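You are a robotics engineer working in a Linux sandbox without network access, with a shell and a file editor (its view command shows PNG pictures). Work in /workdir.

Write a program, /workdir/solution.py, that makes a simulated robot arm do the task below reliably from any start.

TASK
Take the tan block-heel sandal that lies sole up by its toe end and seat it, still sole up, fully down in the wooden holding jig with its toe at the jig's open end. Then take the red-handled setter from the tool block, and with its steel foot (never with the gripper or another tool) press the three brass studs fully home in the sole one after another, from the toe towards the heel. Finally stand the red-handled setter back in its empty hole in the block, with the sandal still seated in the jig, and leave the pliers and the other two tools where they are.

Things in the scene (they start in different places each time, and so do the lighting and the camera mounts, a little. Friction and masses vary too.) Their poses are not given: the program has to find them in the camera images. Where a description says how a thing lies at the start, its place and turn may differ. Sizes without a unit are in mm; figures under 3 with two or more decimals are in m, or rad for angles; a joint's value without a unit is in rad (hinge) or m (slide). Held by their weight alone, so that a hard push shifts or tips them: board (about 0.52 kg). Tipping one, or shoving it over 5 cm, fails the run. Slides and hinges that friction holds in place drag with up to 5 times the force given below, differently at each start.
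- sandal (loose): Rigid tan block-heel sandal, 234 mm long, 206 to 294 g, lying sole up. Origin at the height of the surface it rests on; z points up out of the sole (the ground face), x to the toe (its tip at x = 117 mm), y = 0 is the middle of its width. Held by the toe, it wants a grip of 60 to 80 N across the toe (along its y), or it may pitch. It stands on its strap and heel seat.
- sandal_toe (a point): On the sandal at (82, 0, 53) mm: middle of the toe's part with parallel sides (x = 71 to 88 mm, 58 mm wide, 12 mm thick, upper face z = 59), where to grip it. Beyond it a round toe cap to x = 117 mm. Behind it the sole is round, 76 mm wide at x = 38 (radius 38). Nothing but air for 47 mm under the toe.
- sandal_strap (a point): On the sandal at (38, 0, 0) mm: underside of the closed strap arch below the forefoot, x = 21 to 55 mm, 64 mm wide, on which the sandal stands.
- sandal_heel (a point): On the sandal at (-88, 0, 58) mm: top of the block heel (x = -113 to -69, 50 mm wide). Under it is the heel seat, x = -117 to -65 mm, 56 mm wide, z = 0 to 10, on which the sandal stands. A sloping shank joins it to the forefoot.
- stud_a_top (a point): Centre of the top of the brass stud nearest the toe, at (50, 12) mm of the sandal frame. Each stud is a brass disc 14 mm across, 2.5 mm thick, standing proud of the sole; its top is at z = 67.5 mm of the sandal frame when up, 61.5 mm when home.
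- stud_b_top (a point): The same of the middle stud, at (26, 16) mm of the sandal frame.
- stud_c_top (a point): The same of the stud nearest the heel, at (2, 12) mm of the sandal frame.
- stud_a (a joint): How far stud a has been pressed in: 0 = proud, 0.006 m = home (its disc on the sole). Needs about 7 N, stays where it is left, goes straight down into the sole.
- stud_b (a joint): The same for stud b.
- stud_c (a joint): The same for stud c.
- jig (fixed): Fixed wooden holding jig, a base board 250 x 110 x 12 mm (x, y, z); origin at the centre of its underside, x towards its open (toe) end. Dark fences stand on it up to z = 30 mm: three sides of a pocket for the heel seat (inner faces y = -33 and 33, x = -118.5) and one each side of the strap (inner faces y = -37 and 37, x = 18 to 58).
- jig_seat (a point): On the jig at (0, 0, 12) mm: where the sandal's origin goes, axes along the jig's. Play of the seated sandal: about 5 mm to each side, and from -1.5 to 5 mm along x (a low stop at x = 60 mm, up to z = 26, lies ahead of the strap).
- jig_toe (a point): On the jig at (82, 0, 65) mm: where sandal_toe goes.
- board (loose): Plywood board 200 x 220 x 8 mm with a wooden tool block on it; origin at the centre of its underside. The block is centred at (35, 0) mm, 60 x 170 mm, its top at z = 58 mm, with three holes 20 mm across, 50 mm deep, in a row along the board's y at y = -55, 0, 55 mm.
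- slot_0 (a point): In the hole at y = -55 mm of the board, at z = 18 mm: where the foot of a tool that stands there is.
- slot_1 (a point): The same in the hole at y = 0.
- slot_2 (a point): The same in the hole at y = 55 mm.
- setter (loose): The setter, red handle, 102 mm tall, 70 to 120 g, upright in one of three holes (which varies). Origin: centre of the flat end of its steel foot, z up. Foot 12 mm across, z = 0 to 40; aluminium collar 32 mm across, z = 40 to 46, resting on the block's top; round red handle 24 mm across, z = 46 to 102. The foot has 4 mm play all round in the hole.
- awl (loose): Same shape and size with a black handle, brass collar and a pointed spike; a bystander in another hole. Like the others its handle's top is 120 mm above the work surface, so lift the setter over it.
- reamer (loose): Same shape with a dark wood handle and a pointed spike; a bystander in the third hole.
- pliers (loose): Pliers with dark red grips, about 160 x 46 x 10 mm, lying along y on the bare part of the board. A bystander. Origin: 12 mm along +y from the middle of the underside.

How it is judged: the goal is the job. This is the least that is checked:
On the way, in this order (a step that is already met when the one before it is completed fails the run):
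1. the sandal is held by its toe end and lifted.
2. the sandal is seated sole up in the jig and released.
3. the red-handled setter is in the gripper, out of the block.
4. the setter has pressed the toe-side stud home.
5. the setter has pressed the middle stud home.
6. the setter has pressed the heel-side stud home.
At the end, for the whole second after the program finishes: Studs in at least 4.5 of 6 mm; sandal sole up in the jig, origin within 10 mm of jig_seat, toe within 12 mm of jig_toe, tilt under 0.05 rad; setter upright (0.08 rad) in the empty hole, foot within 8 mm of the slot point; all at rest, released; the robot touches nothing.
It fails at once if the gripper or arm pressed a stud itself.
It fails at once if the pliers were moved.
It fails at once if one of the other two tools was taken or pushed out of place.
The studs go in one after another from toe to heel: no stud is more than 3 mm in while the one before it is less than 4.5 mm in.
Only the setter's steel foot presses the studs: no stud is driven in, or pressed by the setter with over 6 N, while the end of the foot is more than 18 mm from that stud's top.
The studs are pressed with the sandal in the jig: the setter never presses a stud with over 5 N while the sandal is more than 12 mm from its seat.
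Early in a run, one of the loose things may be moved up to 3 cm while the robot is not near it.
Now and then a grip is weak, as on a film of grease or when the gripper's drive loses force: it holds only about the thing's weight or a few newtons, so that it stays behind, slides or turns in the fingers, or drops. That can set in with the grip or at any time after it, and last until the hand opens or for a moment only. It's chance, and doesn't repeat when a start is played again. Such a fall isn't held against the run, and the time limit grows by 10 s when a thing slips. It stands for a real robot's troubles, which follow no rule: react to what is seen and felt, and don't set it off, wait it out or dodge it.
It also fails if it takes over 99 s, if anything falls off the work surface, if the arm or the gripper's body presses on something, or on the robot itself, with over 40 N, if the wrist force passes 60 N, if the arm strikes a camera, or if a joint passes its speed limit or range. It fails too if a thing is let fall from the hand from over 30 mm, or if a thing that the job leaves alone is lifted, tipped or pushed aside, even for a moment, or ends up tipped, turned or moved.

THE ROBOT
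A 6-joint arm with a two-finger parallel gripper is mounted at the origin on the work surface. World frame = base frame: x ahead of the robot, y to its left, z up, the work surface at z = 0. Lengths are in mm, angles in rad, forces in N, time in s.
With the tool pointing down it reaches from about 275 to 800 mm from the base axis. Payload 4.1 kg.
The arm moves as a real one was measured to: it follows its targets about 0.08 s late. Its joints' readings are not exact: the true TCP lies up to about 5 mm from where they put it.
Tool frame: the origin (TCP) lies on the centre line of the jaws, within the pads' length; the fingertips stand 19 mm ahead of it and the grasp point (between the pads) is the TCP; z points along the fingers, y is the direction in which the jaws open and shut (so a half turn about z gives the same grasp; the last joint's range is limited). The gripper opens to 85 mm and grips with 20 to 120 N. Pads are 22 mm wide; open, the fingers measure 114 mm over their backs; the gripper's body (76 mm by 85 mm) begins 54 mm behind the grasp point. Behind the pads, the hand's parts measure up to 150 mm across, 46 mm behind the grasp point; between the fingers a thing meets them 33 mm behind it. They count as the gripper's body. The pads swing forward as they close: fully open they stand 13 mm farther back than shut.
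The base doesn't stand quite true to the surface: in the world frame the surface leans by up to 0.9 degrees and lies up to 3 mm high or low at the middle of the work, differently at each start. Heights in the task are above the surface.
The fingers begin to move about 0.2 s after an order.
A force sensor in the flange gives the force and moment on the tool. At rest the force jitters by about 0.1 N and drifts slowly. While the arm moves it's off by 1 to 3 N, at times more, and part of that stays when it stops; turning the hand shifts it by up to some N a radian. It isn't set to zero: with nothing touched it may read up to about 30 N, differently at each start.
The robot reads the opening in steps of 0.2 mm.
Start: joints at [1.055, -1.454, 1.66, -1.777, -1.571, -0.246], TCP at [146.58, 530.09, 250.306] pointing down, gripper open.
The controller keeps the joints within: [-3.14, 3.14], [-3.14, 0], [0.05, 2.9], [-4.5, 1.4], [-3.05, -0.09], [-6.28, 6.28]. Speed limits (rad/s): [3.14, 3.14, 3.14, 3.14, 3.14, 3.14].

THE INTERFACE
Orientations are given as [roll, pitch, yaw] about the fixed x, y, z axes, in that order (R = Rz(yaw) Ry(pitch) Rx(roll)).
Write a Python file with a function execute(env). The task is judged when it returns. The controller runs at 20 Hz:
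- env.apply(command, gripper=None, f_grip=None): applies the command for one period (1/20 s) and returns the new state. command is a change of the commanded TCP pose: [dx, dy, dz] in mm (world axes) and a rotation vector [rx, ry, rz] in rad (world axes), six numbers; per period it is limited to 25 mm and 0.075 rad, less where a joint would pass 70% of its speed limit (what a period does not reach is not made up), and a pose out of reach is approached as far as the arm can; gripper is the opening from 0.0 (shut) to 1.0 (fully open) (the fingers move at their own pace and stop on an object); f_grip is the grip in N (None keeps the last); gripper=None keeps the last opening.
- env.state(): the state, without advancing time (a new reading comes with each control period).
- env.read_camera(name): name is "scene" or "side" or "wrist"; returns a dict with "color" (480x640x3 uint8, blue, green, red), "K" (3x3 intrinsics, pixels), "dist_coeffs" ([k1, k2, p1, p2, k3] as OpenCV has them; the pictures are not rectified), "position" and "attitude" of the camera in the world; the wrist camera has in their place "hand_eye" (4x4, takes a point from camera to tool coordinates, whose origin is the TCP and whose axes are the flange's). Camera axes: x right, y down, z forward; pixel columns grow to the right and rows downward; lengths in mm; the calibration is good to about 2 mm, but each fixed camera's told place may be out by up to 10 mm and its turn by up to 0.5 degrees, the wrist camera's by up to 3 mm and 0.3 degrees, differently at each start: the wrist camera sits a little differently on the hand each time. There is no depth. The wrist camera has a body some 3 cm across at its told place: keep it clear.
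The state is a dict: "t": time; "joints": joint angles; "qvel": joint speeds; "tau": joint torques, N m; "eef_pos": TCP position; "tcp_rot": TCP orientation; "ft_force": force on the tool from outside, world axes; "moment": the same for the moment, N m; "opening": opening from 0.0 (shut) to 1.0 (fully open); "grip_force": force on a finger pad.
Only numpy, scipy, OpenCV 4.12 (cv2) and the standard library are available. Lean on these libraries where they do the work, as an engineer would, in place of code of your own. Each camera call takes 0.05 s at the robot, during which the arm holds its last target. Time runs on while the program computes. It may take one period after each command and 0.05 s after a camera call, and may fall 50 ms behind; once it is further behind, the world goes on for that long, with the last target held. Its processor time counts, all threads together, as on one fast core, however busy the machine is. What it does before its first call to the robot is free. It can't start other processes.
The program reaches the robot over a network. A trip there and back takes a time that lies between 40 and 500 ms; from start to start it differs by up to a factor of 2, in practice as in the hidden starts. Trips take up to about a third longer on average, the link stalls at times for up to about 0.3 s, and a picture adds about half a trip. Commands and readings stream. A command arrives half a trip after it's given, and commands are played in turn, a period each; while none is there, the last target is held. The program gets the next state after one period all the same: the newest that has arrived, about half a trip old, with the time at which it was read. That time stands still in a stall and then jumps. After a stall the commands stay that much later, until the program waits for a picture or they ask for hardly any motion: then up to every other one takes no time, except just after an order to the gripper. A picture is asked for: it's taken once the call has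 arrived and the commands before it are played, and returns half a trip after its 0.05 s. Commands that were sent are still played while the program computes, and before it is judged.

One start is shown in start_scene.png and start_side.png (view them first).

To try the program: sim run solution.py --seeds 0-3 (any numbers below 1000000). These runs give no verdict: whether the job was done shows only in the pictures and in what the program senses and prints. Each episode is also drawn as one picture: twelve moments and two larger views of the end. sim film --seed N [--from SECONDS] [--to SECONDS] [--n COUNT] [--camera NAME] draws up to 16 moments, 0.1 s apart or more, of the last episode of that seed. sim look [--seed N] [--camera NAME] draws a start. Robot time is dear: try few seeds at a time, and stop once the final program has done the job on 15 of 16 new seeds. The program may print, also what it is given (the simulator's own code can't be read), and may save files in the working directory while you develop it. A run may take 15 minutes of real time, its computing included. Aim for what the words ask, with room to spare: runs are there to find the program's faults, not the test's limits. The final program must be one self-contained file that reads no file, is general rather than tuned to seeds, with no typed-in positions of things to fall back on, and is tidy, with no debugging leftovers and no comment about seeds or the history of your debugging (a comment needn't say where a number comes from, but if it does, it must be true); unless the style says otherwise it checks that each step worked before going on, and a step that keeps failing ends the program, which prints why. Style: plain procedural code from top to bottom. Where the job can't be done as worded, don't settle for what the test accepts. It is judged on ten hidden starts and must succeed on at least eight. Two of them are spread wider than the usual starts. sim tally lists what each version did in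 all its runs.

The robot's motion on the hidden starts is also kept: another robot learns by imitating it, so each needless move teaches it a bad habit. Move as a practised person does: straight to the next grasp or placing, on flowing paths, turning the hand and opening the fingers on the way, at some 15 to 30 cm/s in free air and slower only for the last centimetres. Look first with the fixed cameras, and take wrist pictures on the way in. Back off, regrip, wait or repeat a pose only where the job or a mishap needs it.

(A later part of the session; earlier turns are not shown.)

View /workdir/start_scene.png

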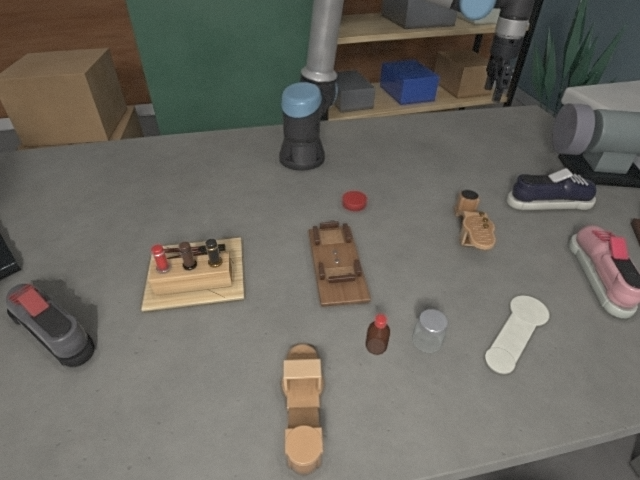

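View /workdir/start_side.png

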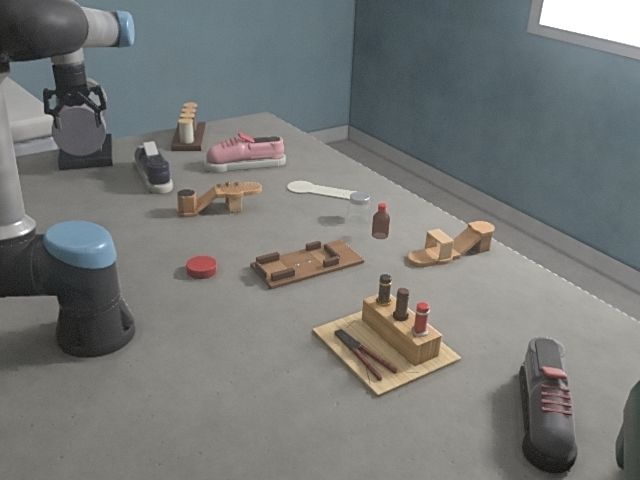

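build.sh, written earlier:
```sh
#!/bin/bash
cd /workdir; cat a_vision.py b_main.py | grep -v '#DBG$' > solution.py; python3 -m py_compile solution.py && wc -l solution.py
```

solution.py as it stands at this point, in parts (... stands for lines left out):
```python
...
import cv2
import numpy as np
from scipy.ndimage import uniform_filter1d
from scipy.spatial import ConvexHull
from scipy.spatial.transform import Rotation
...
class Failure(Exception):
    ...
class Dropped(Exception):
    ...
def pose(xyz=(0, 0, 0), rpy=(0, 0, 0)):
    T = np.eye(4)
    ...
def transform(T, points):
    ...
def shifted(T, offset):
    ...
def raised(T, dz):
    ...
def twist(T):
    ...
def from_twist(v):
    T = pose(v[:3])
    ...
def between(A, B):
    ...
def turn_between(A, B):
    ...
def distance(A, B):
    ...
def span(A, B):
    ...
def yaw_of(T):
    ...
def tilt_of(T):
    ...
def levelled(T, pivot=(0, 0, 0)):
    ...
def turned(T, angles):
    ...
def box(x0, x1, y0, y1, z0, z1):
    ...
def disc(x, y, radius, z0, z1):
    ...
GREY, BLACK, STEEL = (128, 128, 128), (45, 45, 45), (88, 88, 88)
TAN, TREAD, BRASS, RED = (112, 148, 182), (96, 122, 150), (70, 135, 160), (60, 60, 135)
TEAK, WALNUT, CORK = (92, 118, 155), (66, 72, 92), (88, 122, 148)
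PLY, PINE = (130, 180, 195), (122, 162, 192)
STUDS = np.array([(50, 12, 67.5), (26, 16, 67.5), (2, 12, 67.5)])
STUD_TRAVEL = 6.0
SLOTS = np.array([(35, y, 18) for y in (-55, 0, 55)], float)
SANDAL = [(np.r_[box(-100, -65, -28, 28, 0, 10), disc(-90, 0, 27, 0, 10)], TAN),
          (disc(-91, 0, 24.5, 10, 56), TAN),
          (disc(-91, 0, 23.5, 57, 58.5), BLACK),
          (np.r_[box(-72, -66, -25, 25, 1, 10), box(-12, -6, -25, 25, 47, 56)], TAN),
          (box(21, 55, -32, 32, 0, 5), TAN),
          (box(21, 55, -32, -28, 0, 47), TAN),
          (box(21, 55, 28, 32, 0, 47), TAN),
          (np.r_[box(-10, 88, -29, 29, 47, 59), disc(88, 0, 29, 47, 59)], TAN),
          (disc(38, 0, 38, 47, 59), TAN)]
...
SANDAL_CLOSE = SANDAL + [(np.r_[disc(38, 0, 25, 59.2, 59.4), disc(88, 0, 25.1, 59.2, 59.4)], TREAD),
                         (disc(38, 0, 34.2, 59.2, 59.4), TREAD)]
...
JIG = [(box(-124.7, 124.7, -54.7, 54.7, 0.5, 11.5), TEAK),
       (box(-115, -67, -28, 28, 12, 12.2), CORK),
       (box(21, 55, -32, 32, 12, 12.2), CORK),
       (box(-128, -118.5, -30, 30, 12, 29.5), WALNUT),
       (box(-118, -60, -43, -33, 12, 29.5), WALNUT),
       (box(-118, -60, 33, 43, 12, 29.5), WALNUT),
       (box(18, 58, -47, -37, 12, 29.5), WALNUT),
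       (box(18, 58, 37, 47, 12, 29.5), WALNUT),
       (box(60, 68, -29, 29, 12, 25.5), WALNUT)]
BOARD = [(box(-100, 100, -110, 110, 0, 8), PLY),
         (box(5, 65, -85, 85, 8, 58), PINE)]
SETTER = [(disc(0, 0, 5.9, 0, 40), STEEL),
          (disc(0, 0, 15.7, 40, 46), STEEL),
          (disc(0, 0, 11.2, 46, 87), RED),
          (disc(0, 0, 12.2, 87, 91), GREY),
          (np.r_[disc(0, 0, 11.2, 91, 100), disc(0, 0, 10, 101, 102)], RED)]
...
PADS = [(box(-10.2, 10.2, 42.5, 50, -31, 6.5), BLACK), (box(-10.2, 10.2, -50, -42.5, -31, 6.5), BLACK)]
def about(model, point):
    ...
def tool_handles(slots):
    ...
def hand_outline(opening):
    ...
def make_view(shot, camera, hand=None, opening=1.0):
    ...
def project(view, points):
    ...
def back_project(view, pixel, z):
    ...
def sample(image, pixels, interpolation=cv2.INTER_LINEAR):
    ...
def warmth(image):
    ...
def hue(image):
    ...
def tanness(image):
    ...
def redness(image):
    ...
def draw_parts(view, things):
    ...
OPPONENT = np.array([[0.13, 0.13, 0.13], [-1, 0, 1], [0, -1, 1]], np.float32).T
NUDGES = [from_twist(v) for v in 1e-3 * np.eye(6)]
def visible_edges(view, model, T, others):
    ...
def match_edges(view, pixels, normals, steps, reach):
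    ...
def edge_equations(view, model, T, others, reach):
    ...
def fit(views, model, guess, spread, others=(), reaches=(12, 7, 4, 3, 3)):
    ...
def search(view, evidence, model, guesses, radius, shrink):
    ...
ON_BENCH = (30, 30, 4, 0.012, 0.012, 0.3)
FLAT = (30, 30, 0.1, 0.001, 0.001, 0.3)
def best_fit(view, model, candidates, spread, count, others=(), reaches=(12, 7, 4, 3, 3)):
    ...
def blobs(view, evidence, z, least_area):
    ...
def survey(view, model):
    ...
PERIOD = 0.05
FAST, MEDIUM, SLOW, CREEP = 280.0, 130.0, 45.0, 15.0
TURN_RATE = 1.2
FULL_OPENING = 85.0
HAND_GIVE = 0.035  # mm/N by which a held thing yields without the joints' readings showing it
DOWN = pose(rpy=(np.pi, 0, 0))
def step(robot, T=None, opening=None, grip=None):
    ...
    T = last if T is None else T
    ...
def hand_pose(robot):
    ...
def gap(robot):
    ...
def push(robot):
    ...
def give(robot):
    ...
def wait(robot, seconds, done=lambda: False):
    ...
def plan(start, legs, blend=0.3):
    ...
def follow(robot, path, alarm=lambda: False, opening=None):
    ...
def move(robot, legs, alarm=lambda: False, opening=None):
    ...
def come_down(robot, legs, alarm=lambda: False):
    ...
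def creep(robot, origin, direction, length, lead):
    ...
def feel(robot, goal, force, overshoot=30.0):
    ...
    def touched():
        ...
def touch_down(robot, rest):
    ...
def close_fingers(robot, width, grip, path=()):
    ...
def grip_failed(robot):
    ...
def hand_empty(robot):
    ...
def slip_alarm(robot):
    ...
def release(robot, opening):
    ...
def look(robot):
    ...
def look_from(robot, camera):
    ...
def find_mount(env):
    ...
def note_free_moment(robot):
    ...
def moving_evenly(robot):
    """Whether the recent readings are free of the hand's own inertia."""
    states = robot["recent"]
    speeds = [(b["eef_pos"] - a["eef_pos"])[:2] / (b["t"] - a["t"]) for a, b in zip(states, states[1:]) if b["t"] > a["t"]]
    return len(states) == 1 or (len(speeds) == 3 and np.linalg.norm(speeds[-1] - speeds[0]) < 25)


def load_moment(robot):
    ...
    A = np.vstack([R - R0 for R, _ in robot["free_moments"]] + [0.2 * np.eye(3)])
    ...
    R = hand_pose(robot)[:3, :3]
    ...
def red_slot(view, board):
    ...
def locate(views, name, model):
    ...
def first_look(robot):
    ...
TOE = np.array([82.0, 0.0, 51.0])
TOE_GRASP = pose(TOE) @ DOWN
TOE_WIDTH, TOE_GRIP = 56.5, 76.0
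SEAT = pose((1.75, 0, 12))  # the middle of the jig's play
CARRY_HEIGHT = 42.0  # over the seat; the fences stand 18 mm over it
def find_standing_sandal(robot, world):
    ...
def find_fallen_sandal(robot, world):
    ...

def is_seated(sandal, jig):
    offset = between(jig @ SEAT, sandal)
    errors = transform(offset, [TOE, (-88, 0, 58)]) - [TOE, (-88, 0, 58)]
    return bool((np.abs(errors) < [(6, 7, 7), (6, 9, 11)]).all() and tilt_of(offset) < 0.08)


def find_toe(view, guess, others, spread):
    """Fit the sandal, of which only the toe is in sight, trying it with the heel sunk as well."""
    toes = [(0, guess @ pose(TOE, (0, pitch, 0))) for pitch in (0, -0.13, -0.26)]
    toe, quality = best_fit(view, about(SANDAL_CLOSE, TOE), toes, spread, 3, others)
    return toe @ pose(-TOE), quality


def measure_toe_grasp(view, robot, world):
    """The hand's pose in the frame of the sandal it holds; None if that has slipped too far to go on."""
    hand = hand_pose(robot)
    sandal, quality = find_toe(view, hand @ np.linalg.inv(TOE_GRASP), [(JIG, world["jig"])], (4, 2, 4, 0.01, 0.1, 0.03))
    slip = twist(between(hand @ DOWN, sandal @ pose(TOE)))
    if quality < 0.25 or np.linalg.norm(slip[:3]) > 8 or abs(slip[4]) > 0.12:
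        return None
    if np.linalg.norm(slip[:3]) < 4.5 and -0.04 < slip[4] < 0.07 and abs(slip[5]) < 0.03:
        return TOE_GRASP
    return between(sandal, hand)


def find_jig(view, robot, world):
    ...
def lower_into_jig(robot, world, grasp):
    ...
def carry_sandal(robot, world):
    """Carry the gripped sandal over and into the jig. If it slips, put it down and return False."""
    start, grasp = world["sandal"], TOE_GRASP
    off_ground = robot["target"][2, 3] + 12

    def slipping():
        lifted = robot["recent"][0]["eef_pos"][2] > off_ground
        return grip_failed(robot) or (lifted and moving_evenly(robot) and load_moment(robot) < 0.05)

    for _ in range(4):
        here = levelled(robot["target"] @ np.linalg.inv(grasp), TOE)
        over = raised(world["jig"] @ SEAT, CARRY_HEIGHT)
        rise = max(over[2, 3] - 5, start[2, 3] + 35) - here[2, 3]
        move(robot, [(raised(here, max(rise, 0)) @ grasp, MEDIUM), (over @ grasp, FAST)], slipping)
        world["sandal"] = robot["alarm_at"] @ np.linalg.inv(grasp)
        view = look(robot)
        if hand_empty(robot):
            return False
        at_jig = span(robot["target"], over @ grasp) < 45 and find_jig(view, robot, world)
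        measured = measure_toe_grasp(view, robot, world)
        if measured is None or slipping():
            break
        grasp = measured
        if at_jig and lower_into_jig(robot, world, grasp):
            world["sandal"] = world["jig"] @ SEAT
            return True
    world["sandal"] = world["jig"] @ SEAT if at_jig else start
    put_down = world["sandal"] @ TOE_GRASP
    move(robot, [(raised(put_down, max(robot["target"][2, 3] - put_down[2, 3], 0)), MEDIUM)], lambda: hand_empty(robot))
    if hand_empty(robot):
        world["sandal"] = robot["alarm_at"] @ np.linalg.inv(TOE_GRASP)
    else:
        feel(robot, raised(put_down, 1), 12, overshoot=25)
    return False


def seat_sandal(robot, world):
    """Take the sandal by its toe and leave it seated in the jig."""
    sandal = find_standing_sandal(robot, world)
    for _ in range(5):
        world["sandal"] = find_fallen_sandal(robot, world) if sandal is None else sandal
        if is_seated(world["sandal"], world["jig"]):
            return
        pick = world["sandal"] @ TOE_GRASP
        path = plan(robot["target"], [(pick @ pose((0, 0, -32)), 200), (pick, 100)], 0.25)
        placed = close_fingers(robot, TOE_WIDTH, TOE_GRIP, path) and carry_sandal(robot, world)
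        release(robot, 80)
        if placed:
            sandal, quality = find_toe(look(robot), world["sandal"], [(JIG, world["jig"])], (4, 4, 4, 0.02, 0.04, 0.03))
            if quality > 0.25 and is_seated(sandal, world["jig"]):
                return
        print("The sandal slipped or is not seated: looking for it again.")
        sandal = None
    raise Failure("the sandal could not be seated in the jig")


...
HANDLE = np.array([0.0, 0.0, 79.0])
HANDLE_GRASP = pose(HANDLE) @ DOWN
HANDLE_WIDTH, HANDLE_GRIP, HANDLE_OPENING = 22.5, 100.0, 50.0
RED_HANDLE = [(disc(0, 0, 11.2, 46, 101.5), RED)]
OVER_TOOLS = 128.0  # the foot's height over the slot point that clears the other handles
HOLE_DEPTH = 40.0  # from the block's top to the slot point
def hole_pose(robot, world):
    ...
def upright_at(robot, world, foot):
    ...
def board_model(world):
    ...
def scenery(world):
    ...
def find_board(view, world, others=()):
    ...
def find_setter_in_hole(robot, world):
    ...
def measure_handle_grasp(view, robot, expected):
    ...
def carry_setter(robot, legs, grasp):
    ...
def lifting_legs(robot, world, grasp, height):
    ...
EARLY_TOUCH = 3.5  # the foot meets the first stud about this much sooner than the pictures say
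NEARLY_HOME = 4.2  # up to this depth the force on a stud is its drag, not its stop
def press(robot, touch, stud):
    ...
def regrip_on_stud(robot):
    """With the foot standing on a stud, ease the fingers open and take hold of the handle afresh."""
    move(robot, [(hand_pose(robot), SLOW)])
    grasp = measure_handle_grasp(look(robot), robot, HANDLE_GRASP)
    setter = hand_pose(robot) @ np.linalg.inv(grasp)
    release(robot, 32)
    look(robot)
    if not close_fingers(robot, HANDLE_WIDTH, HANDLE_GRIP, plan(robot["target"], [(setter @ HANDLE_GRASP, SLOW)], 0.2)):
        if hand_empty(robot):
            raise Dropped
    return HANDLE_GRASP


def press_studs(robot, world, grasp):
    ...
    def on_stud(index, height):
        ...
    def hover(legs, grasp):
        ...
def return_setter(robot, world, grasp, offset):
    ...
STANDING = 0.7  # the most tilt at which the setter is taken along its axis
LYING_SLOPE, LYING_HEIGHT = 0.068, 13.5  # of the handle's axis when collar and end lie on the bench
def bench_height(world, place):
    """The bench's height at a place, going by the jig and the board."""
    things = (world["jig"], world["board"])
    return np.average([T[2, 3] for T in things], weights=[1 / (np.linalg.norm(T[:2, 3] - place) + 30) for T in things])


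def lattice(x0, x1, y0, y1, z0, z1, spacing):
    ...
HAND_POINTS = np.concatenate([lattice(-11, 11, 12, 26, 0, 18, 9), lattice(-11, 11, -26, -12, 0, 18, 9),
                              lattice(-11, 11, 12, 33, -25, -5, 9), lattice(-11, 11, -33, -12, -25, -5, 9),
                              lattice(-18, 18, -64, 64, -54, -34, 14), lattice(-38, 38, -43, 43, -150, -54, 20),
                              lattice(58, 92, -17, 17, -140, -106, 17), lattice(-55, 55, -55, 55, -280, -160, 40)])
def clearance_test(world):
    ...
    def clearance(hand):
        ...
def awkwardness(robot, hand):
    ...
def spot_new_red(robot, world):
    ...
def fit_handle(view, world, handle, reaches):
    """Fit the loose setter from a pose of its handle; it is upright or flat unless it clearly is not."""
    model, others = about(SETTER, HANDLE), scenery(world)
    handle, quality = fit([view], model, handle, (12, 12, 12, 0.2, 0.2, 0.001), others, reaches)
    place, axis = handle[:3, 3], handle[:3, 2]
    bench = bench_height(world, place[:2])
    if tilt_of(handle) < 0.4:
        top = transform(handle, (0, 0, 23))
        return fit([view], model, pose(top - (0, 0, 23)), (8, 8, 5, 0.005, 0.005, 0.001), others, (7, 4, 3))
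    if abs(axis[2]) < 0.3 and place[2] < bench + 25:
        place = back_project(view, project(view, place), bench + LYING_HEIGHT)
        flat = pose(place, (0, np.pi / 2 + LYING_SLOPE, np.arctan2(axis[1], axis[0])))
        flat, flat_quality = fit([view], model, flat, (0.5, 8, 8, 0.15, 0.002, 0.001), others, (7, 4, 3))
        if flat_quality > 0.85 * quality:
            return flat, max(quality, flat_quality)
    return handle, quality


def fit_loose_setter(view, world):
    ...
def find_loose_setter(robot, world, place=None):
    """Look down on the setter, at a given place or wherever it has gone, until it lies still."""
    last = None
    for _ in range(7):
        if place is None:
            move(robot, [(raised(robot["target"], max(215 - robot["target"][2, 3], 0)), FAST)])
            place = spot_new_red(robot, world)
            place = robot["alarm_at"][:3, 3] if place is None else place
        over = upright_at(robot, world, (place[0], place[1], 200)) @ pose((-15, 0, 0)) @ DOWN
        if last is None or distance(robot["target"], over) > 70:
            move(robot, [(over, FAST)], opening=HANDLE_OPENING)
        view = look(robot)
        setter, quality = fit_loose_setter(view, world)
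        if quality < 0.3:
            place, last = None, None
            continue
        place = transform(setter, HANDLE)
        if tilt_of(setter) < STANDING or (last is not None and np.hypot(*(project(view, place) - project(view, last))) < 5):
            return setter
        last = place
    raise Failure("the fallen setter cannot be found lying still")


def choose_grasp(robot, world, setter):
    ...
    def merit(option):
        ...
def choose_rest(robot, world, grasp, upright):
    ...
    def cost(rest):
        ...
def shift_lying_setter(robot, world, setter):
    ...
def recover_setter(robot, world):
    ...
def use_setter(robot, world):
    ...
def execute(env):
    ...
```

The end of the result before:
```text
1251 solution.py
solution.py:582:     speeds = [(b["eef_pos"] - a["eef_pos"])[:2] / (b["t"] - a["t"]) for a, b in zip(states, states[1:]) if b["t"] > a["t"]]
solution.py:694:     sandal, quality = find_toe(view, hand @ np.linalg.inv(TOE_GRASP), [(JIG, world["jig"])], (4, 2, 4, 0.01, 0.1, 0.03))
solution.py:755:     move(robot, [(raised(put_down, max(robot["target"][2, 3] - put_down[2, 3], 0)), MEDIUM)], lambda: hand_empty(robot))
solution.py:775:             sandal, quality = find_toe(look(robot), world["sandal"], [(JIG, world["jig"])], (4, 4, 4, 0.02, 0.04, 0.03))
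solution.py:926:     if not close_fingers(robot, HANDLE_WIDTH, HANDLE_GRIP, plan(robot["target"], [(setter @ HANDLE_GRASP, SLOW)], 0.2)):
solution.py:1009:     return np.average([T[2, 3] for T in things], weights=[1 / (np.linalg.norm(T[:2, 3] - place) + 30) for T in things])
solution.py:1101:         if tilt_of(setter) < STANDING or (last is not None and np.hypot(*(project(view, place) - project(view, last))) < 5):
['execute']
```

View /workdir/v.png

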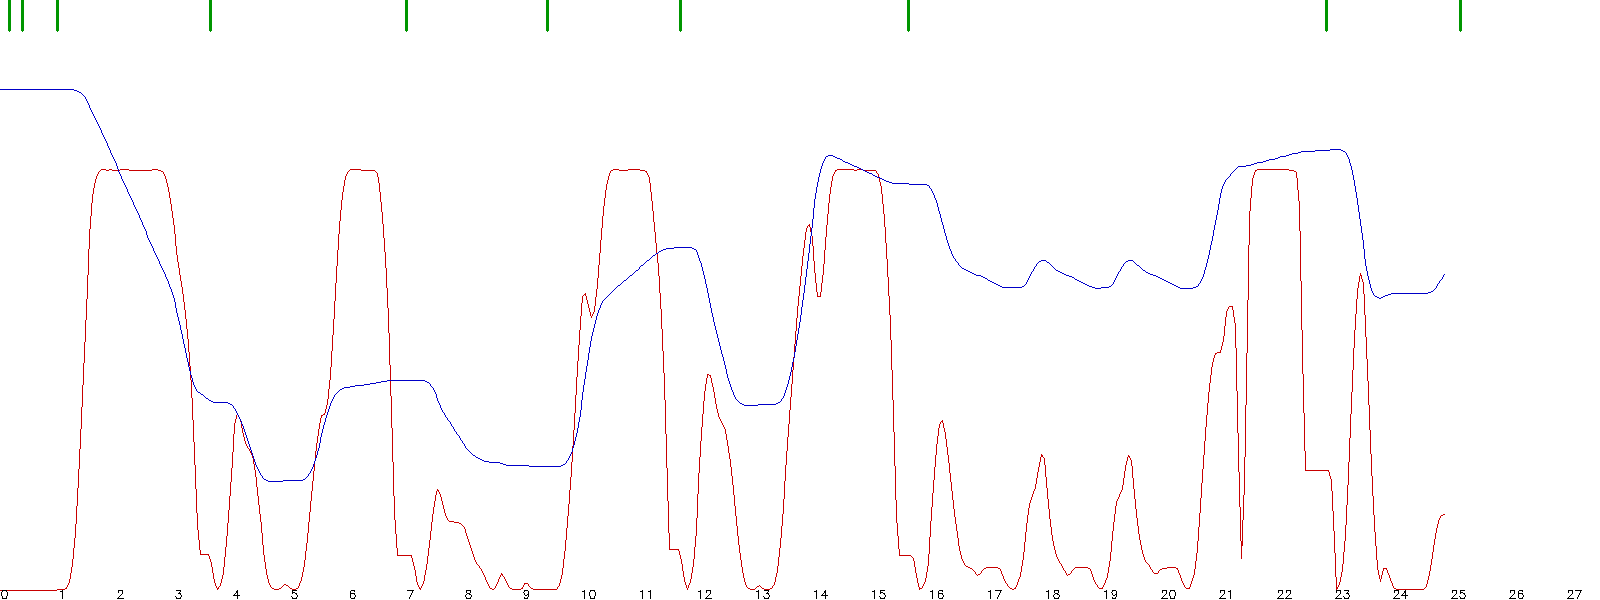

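```bash
cd /workdir; python3 - <<'E'
s=open('b_main.py').read()
def rep(a,b):
    global s
    assert s.count(a)==1,(s.count(a),a); s=s.replace(a,b)
rep('''(b["t"] - a["t"]) for a, b in zip(states''','''(b["t"] - a["t"])
              for a, b in zip(states''')
rep('''    sandal, quality = find_toe(view, hand @ np.linalg.inv(TOE_GRASP), [(JIG, world["jig"])], (4, 2, 4, 0.01, 0.1, 0.03))''',
'''    sandal, quality = find_toe(view, world, hand @ np.linalg.inv(TOE_GRASP), (4, 2, 4, 0.01, 0.1, 0.03))''')
rep('''find_toe(look(robot), world["sandal"], [(JIG, world["jig"])], (4, 4, 4''','''find_toe(look(robot), world, world["sandal"], (4, 4, 4''')
rep("def find_toe(view, guess, others, spread):","def find_toe(view, world, guess, spread):")
rep("toes, spread, 3, others)",'toes, spread, 3, [(JIG, world["jig"])])')
rep('''    move(robot, [(raised(put_down, max(robot["target"][2, 3] - put_down[2, 3], 0)), MEDIUM)], lambda: hand_empty(robot))
''','''    height = max(robot["target"][2, 3] - put_down[2, 3], 0)
    move(robot, [(raised(put_down, height), MEDIUM)], lambda: hand_empty(robot))
''')
rep('''    if not close_fingers(robot, HANDLE_WIDTH, HANDLE_GRIP, plan(robot["target"], [(setter @ HANDLE_GRASP, SLOW)], 0.2)):
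        if hand_empty(robot):
            raise Dropped
''','''    path = plan(robot["target"], [(setter @ HANDLE_GRASP, SLOW)], 0.2)
    if not close_fingers(robot, HANDLE_WIDTH, HANDLE_GRIP, path) and hand_empty(robot):
        raise Dropped
''')
rep('''    return np.average([T[2, 3] for T in things], weights=[1 / (np.linalg.norm(T[:2, 3] - place) + 30) for T in things])
''','''    nearness = [1 / (np.linalg.norm(T[:2, 3] - place) + 30) for T in things]
    return np.average([T[2, 3] for T in things], weights=nearness)
''')
rep('''        if tilt_of(setter) < STANDING or (last is not None and np.hypot(*(project(view, place) - project(view, last))) < 5):
''','''        still = last is not None and np.linalg.norm(project(view, place) - project(view, last)) < 5
        if still or tilt_of(setter) < STANDING:
''')
rep('''    """Fit the loose setter from a pose of its handle; it is upright or flat unless it clearly is not."""''',
'''    """Fit the pose of the loose setter's handle. Nearly upright counts as upright, nearly flat as flat."""''')
open('b_main.py','w').write(s)
E
./build.sh; awk 'length>118' solution.py; grep -n "DBG\|seed\|pick\"\]" solution.py; sed -n '/^def red_slot/,/^# -* a fallen/p' solution.py
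```

```text
1255 solution.py
def red_slot(view, board):
    """Which hole the red handle stands in."""
    handles = transform(board, SLOTS[:, None] + [(0, 0, z) for z in (60, 70, 80, 97, 102)])
    red = redness(sample(view["image"], project(view, handles))).mean(axis=1)
    if red.max() < 0.4:
        raise Failure("no red handle stands in the tool block")
    return int(np.argmax(red))


def locate(views, name, model):
    """A thing's rough pose and the picture it comes from. The side camera settles doubtful cases."""
    T, quality = survey(views["scene"], model)
    view = views["scene"]
    if quality < 0.55:
        other, other_quality = survey(views["side"], model)
        if other_quality > quality and (quality < 0.3 or distance(T, other) > 70 or turn_between(T, other) > 0.3):
            T, quality, view = other, other_quality, views["side"]
    if quality < 0.3:
        raise Failure(f"the fixed cameras do not show the {name}")
    return T, view


def first_look(robot):
    """Rough poses of the sandal, the jig and the board, the setter's hole, and the pictures themselves."""
    views = {camera: look_from(robot, camera) for camera in ("scene", "side")}
    sandal, _ = locate(views, "sandal", SANDAL)
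    jig, _ = locate(views, "jig", JIG)
    board, view = locate(views, "tool board", BOARD + tool_handles(SLOTS))
    return {"first_views": views, "sandal": sandal, "jig": jig, "board": board, "slot": red_slot(view, board)}


# ---------------------------------------------------------------- the sandal

TOE = np.array([82.0, 0.0, 51.0])
TOE_GRASP = pose(TOE) @ DOWN
TOE_WIDTH, TOE_GRIP = 56.5, 76.0
SEAT = pose((1.75, 0, 12))  # the middle of the jig's play
CARRY_HEIGHT = 42.0  # over the seat; the fences stand 18 mm over it


def find_standing_sandal(robot, world):
    """Come close over the sandal and measure its pose; None if it is not where it was seen."""
    guess = world["sandal"]
    over = guess @ pose((60, 0, 94)) @ DOWN
    way_in = (robot["target"] - over)[:2, 3]
    move(robot, [(shifted(over, (*(35 * way_in / np.linalg.norm(way_in)), 50)), FAST), (over, 200)])
    view = look(robot)
    note_free_moment(robot)
    candidates = search(view, warmth(view["image"]), SANDAL, turned(guess, np.linspace(-0.45, 0.45, 10)), 170, 7)
    sandal, quality = best_fit(view, SANDAL, candidates, ON_BENCH, 2, reaches=(16, 10, 6, 4, 3))
    return levelled(sandal, TOE) if quality > 0.45 else None


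def find_fallen_sandal(robot, world):
    """Look for the sandal from higher up: it may lie askew, and on the jig."""
    guess = pose((*world["sandal"][:2, 3], 0), (0, 0, yaw_of(world["sandal"])))
    for _ in range(2):
        over = guess @ pose((30, 0, 190)) @ DOWN
        move(robot, [(raised(robot["target"], 50), MEDIUM), (over, FAST)], opening=FULL_OPENING)
        view = look(robot)
        note_free_moment(robot)
        guesses = [raised(T, z) @ pose(rpy=(roll, 0, 0)) for T in turned(guess, np.linspace(-1.2, 1.2, 17))
                   for z, roll in ((0, 0), (12, 0), (30, 0), (15, 0.35), (15, -0.35))]
        candidates = (search(view, tanness(view["image"]), SANDAL, guesses, 220, 6)[:5]
                      + search(view, warmth(view["image"]), SANDAL, guesses, 220, 6)[:3]
                      + [(0, world["jig"] @ SEAT)])
        sandal, quality = best_fit(view, SANDAL, candidates, (30, 30, 15, 0.25, 0.15, 0.3), 9,
                                   [(JIG, world["jig"])], (12, 8, 6, 4, 3, 3))
        if quality > 0.4:
            return sandal if tilt_of(sandal) > 0.06 else levelled(sandal, TOE)
        guess, quality = survey(look_from(robot, "scene"), SANDAL)
        if quality < 0.3:
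            break
    raise Failure("the sandal is nowhere to be seen sole up")


def is_seated(sandal, jig):
    offset = between(jig @ SEAT, sandal)
    errors = transform(offset, [TOE, (-88, 0, 58)]) - [TOE, (-88, 0, 58)]
    return bool((np.abs(errors) < [(6, 7, 7), (6, 9, 11)]).all() and tilt_of(offset) < 0.08)


def find_toe(view, world, guess, spread):
    """Fit the sandal, of which only the toe is in sight, trying it with the heel sunk as well."""
    toes = [(0, guess @ pose(TOE, (0, pitch, 0))) for pitch in (0, -0.13, -0.26)]
    toe, quality = best_fit(view, about(SANDAL_CLOSE, TOE), toes, spread, 3, [(JIG, world["jig"])])
    return toe @ pose(-TOE), quality


def measure_toe_grasp(view, robot, world):
    """The hand's pose in the frame of the sandal it holds; None if that has slipped too far to go on."""
    hand = hand_pose(robot)
    sandal, quality = find_toe(view, world, hand @ np.linalg.inv(TOE_GRASP), (4, 2, 4, 0.01, 0.1, 0.03))
    slip = twist(between(hand @ DOWN, sandal @ pose(TOE)))
    if quality < 0.25 or np.linalg.norm(slip[:3]) > 8 or abs(slip[4]) > 0.12:
        return None
    if np.linalg.norm(slip[:3]) < 4.5 and -0.04 < slip[4] < 0.07 and abs(slip[5]) < 0.03:
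        return TOE_GRASP
    return between(sandal, hand)


def find_jig(view, robot, world):
    """Measure the jig past the held sandal, and carry the correction over to the board."""
    held = [(SANDAL, hand_pose(robot) @ np.linalg.inv(TOE_GRASP))]
    evidence = warmth(view["image"])
    evidence[draw_parts(view, held)[0] > 0] = 0.3
    candidates = search(view, evidence, JIG, [world["jig"]], 100, 4)
    jig, quality = best_fit(view, JIG, candidates, (30, 30, 4, 0.005, 0.005, 0.05), 1, held, (16, 10, 6, 4, 3, 3))
    if quality > 0.35:
        world["board"] = shifted(world["board"], jig[:3, 3] - world["jig"][:3, 3])
        world["jig"] = levelled(jig, TOE)
    return quality > 0.35


def lower_into_jig(robot, world, grasp):
    """Lower the firmly held sandal; True if it comes to rest on the floor of the jig."""
    place = raised(world["jig"] @ SEAT @ grasp, 1.5)  # held by the toe, the sandal sags a little
    legs = [(raised(place, 29), MEDIUM), (raised(place, 4), SLOW)]
    if tilt_of(robot["target"] @ np.linalg.inv(grasp)) > 0.03:
        legs.insert(0, (levelled(robot["target"] @ np.linalg.inv(grasp), TOE) @ grasp, MEDIUM))
    free = come_down(robot, legs, lambda: push(robot)[2] > 10 or grip_failed(robot))
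    rests = free and touch_down(robot, place)
    return rests and robot["state"]["eef_pos"][2] < place[2, 3] + 7


def carry_sandal(robot, world):
    """Carry the gripped sandal over and into the jig. If it slips, put it down and return False."""
    start, grasp = world["sandal"], TOE_GRASP
    off_ground = robot["target"][2, 3] + 12

    def slipping():
        lifted = robot["recent"][0]["eef_pos"][2] > off_ground
        return grip_failed(robot) or (lifted and moving_evenly(robot) and load_moment(robot) < 0.05)

    for _ in range(4):
        here = levelled(robot["target"] @ np.linalg.inv(grasp), TOE)
        over = raised(world["jig"] @ SEAT, CARRY_HEIGHT)
        rise = max(over[2, 3] - 5, start[2, 3] + 35) - here[2, 3]
        move(robot, [(raised(here, max(rise, 0)) @ grasp, MEDIUM), (over @ grasp, FAST)], slipping)
        world["sandal"] = robot["alarm_at"] @ np.linalg.inv(grasp)
        view = look(robot)
        if hand_empty(robot):
            return False
        at_jig = span(robot["target"], over @ grasp) < 45 and find_jig(view, robot, world)
        measured = measure_toe_grasp(view, robot, world)
        if measured is None or slipping():
            break
        grasp = measured
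        if at_jig and lower_into_jig(robot, world, grasp):
            world["sandal"] = world["jig"] @ SEAT
            return True
    world["sandal"] = world["jig"] @ SEAT if at_jig else start
    put_down = world["sandal"] @ TOE_GRASP
    height = max(robot["target"][2, 3] - put_down[2, 3], 0)
    move(robot, [(raised(put_down, height), MEDIUM)], lambda: hand_empty(robot))
    if hand_empty(robot):
        world["sandal"] = robot["alarm_at"] @ np.linalg.inv(TOE_GRASP)
    else:
        feel(robot, raised(put_down, 1), 12, overshoot=25)
    return False


def seat_sandal(robot, world):
    """Take the sandal by its toe and leave it seated in the jig."""
    sandal = find_standing_sandal(robot, world)
    for _ in range(5):
        world["sandal"] = find_fallen_sandal(robot, world) if sandal is None else sandal
        if is_seated(world["sandal"], world["jig"]):
            return
        pick = world["sandal"] @ TOE_GRASP
        path = plan(robot["target"], [(pick @ pose((0, 0, -32)), 200), (pick, 100)], 0.25)
        placed = close_fingers(robot, TOE_WIDTH, TOE_GRIP, path) and carry_sandal(robot, world)
        release(robot, 80)
        if placed:
            sandal, quality = find_toe(look(robot), world, world["sandal"], (4, 4, 4, 0.02, 0.04, 0.03))
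            if quality > 0.25 and is_seated(sandal, world["jig"]):
                return
        print("The sandal slipped or is not seated: looking for it again.")
        sandal = None
    raise Failure("the sandal could not be seated in the jig")


# ---------------------------------------------------------------- the setter in its hole and in the hand

HANDLE = np.array([0.0, 0.0, 79.0])
HANDLE_GRASP = pose(HANDLE) @ DOWN
HANDLE_WIDTH, HANDLE_GRIP, HANDLE_OPENING = 22.5, 100.0, 50.0
RED_HANDLE = [(disc(0, 0, 11.2, 46, 101.5), RED)]
OVER_TOOLS = 128.0  # the foot's height over the slot point that clears the other handles
HOLE_DEPTH = 40.0  # from the block's top to the slot point


def hole_pose(robot, world):
    """The setter's pose in its hole, turned so that the jaws open across the row of tools."""
    hole = world["board"] @ pose(SLOTS[world["slot"]])
    return min(turned(hole, (np.pi / 2, -np.pi / 2)), key=lambda T: turn_between(robot["target"], T @ DOWN))


def upright_at(robot, world, foot):
    hole = hole_pose(robot, world)
    return shifted(hole, foot - hole[:3, 3])


def board_model(world):
    return BOARD + tool_handles(np.delete(SLOTS, world["slot"], axis=0))


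def scenery(world):
    return [(board_model(world), world["board"]), (JIG, world["jig"]), (SANDAL, world["sandal"])]


def find_board(view, world, others=()):
    guesses = turned(world["board"], np.linspace(-0.3, 0.3, 7))
    candidates = search(view, warmth(view["image"]), BOARD, guesses, 130, 6)
    board, quality = best_fit(view, board_model(world), [(0, world["board"])] + candidates,
                              (30, 30, 4, 0.003, 0.003, 0.3), 3, others)
    if quality < 0.25:
        raise Failure("the tool board is not where it was seen")
    world["board"] = board


def find_setter_in_hole(robot, world):
    """Move over the hole and measure the setter that stands in it; None if it does not."""
    over = raised(hole_pose(robot, world) @ HANDLE_GRASP, 75)
    legs = [(over, FAST)]
    if span(over, robot["target"]) > 30:
        legs.insert(0, (raised(robot["target"], max(over[2, 3] - 30 - robot["target"][2, 3], 0)), 220))
    move(robot, legs, opening=HANDLE_OPENING)
    view = look(robot)
    find_board(view, world)
    hole = hole_pose(robot, world)
    setter, quality = fit([view], SETTER, hole, (2.5, 2.5, 1, 0.004, 0.004, 0.001), scenery(world)[:1], (8, 5, 3, 3))
    top = redness(sample(view["image"], project(view, transform(setter, disc(0, 0, 8, 102, 102)))[None]))
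    return setter if quality > 0.25 and top.mean() > 0.8 and distance(setter, hole) < 6 else None


def measure_handle_grasp(view, robot, expected):
    """The hand's pose in the frame of the setter it holds: the expected one unless the setter has slipped."""
    if hand_empty(robot):
        raise Dropped
    hand = hand_pose(robot)
    handle = hand @ np.linalg.inv(expected) @ pose(HANDLE)
    guesses = [handle @ pose(rpy=(0, pitch, 0)) @ pose((0, 0, -slide))
               for slide in range(-12, 37, 4) for pitch in (-0.4, -0.25, -0.12, 0, 0.12, 0.25, 0.4)]
    candidates = [(0, handle)] + search(view, redness(view["image"]), about(RED_HANDLE, HANDLE), guesses, 0, 2)
    fits = [fit([view], about(SETTER, HANDLE), T, (1.5, 0.5, 5, 0.005, 0.05, 0.001), reaches=(8, 5, 3, 3))
            for _, T in candidates[:6]]
    found, quality = max(fits, key=lambda pair: pair[1])
    if fits[0][1] > 0.85 * quality:
        found, quality = fits[0]
    foot_shift = transform(between(handle, found), -HANDLE) + HANDLE
    if quality < 0.25 or (np.abs(foot_shift) < (3.5, 3.5, 3.5)).all():
        return expected
    return between(found @ pose(-HANDLE), hand)


def carry_setter(robot, legs, grasp):
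    """Move the held setter along (setter pose, speed) legs and take a picture at their end."""
    if not move(robot, [(T @ grasp, speed) for T, speed in legs], lambda: hand_empty(robot)):
        raise Dropped
    view = look(robot)
    return view, measure_handle_grasp(view, robot, grasp)


def lifting_legs(robot, world, grasp, height):
    """Legs that take the held setter along its axis out of where it stands, and up to a height."""
    setter = robot["target"] @ np.linalg.inv(grasp)
    rise = max(height - setter[2, 3], 0)
    out = setter @ pose((0, 0, min(rise, HOLE_DEPTH + 5)))
    return [(out, 160), (upright_at(robot, world, np.r_[out[:2, 3], setter[2, 3] + rise]), FAST)]


# ---------------------------------------------------------------- pressing

EARLY_TOUCH = 3.5  # the foot meets the first stud about this much sooner than the pictures say
NEARLY_HOME = 4.2  # up to this depth the force on a stud is its drag, not its stop


def press(robot, touch, stud):
    """Creep down on a stud until it has run its way and the force rises at its stop.

    touch is the hand's height at which the foot should meet the stud's top when that is up.
    stud keeps how far it has been driven and the force that took. Returns by how much the hand
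    ended up higher than expected, or None if the setter gives way in the fingers.
    """
    origin = np.r_[robot["target"][:2, 3], touch - stud["driven"]]
    depth = STUD_TRAVEL - stud["driven"] + give(robot) * 14
    touching, counted, extra = False, -np.inf, 0.0
    last_moved = last_firm = robot["state"]["t"]
    while True:
        now, place, force = robot["state"]["t"], robot["state"]["eef_pos"], push(robot)[2]
        level = place[2] + HAND_GIVE * force
        if not grip_failed(robot):
            last_firm = now
        if force < 5.5 or np.linalg.norm((place - origin)[:2]) > 6:
            touching, counted = False, level - 1  # if the readings jump, the stud counts as met at once
        elif not grip_failed(robot):
            if stud["driven"] < NEARLY_HOME:
                stud["drag"] = max(stud["drag"], force)
            stud["driven"] += counted - level if touching else max(counted - level, 0)
            touching, counted = True, level
            if force > 39 or force > stud["drag"] + 8:
                return level + STUD_TRAVEL - touch
            aim = min(stud["drag"] + 12, 43)
            depth = origin[2] - level + max(STUD_TRAVEL - stud["driven"], 0) + give(robot) * aim
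        if now > last_firm + 0.5 or place[2] < touch - STUD_TRAVEL - 6 or extra > 4:
            return None
        # On a stiff stud, or one that a failing grip left at an unknown depth, the lead bounds the force.
        wary = stud["tried"] or stud["drag"] > 18
        lead = (give(robot) - HAND_GIVE) * (42 + 6 * extra) if wary else 6.5
        before = robot["target"][2, 3]
        creep(robot, origin, np.array([0, 0, -1.0]), depth + extra, lead)
        if robot["target"][2, 3] < before - 0.03:
            last_moved = now
        elif now > last_moved + 0.55:
            extra, last_moved = extra + (0.7 if force > 5.5 else 2.1), now


def regrip_on_stud(robot):
    """With the foot standing on a stud, ease the fingers open and take hold of the handle afresh."""
    move(robot, [(hand_pose(robot), SLOW)])
    grasp = measure_handle_grasp(look(robot), robot, HANDLE_GRASP)
    setter = hand_pose(robot) @ np.linalg.inv(grasp)
    release(robot, 32)
    look(robot)
    path = plan(robot["target"], [(setter @ HANDLE_GRASP, SLOW)], 0.2)
    if not close_fingers(robot, HANDLE_WIDTH, HANDLE_GRIP, path) and hand_empty(robot):
        raise Dropped
    return HANDLE_GRASP


def press_studs(robot, world, grasp):
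    """Press the studs that are not home yet, from the toe to the heel. Returns the grasp at the end."""
    def on_stud(index, height):
        return upright_at(robot, world, transform(world["sandal"], STUDS[index]) + (0, 0, height))

    def hover(legs, grasp):
        view, grasp = carry_setter(robot, legs, grasp)
        others = [(JIG, world["jig"]), (SETTER, hand_pose(robot) @ np.linalg.inv(grasp))]
        sandal, quality = fit([view], SANDAL, world["sandal"], (4, 4, 3, 0.012, 0.012, 0.03), others)
        if quality < 0.25 or not is_seated(sandal, world["jig"]):
            raise Failure("the sandal is no longer seated in the jig")
        world["sandal"] = sandal
        return grasp

    todo = [index for index, stud in enumerate(world["studs"]) if not stud["home"]]
    if not todo:
        return grasp
    clear = hole_pose(robot, world)[2, 3] + OVER_TOOLS
    grasp = hover(lifting_legs(robot, world, grasp, clear) + [(on_stud(todo[0], 45), FAST)], grasp)
    offset = EARLY_TOUCH
    for index in todo:
        stud = world["studs"][index]
        drags = [other["drag"] for other in world["studs"] if other["driven"] > NEARLY_HOME]
        stud["drag"] = max(stud["drag"], min(drags, default=0))
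        for _ in range(4):
            touch = on_stud(index, offset) @ grasp
            height = robot["target"][2, 3] - touch[2, 3]
            legs = [(raised(touch, 14), MEDIUM), (raised(touch, 4.5), 60)]
            if height < 8:
                legs = [(raised(robot["target"], 8 - height), 80), (raised(touch, 8), MEDIUM), (raised(touch, 3), 60)]
            if come_down(robot, legs, slip_alarm(robot)):
                error = press(robot, touch[2, 3], stud)
                stud["tried"] = True
                if error is not None:
                    stud["home"], offset = True, offset + error
                    break
                print("The setter gave way in the fingers: taking hold of it again.")
                grasp = regrip_on_stud(robot)
            grasp, offset = hover([(on_stud(index, 25), MEDIUM)], grasp), EARLY_TOUCH
        else:
            raise Failure("a stud could not be pressed home")
    return grasp


def return_setter(robot, world, grasp, offset):
    """Stand the held setter in its hole, where it stood at this offset from the middle, and let go."""
    hole = hole_pose(robot, world)
    over = raised(hole, OVER_TOOLS)
    legs = lifting_legs(robot, world, grasp, over[2, 3] - 10) + [(over, FAST)]
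    for _ in range(4):
        view, grasp = carry_setter(robot, legs, grasp)
        find_board(view, world, [(SETTER, hand_pose(robot) @ np.linalg.inv(grasp))])
        if distance(hole, hole_pose(robot, world)) > 2.5:  # else the way the setter came out is the better guide
            hole = hole_pose(robot, world)
        place = shifted(hole, offset) @ grasp
        legs = [(place @ pose((0, 0, -85)), 220)] if distance(robot["target"], raised(place, OVER_TOOLS)) > 12 else []
        legs += [(raised(place, HOLE_DEPTH + 18), 220), (raised(place, HOLE_DEPTH + 5), 70)]
        if come_down(robot, legs, slip_alarm(robot)) and not feel(robot, raised(place, HOLE_DEPTH - 6), 6):
            come_down(robot, [(raised(place, 6), 100)], lambda: push(robot)[2] > 10 or grip_failed(robot))
            touch_down(robot, raised(place, -0.5))
            release(robot, HANDLE_OPENING)
            return
        print("The setter slipped or missed its hole: looking again.")
        hole, offset = hole_pose(robot, world), np.zeros(3)
        legs = [(raised(hole, HOLE_DEPTH + 35), MEDIUM)]
    raise Failure("the setter does not go into its hole")


# ---------------------------------------------------------------- a fallen setter
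```

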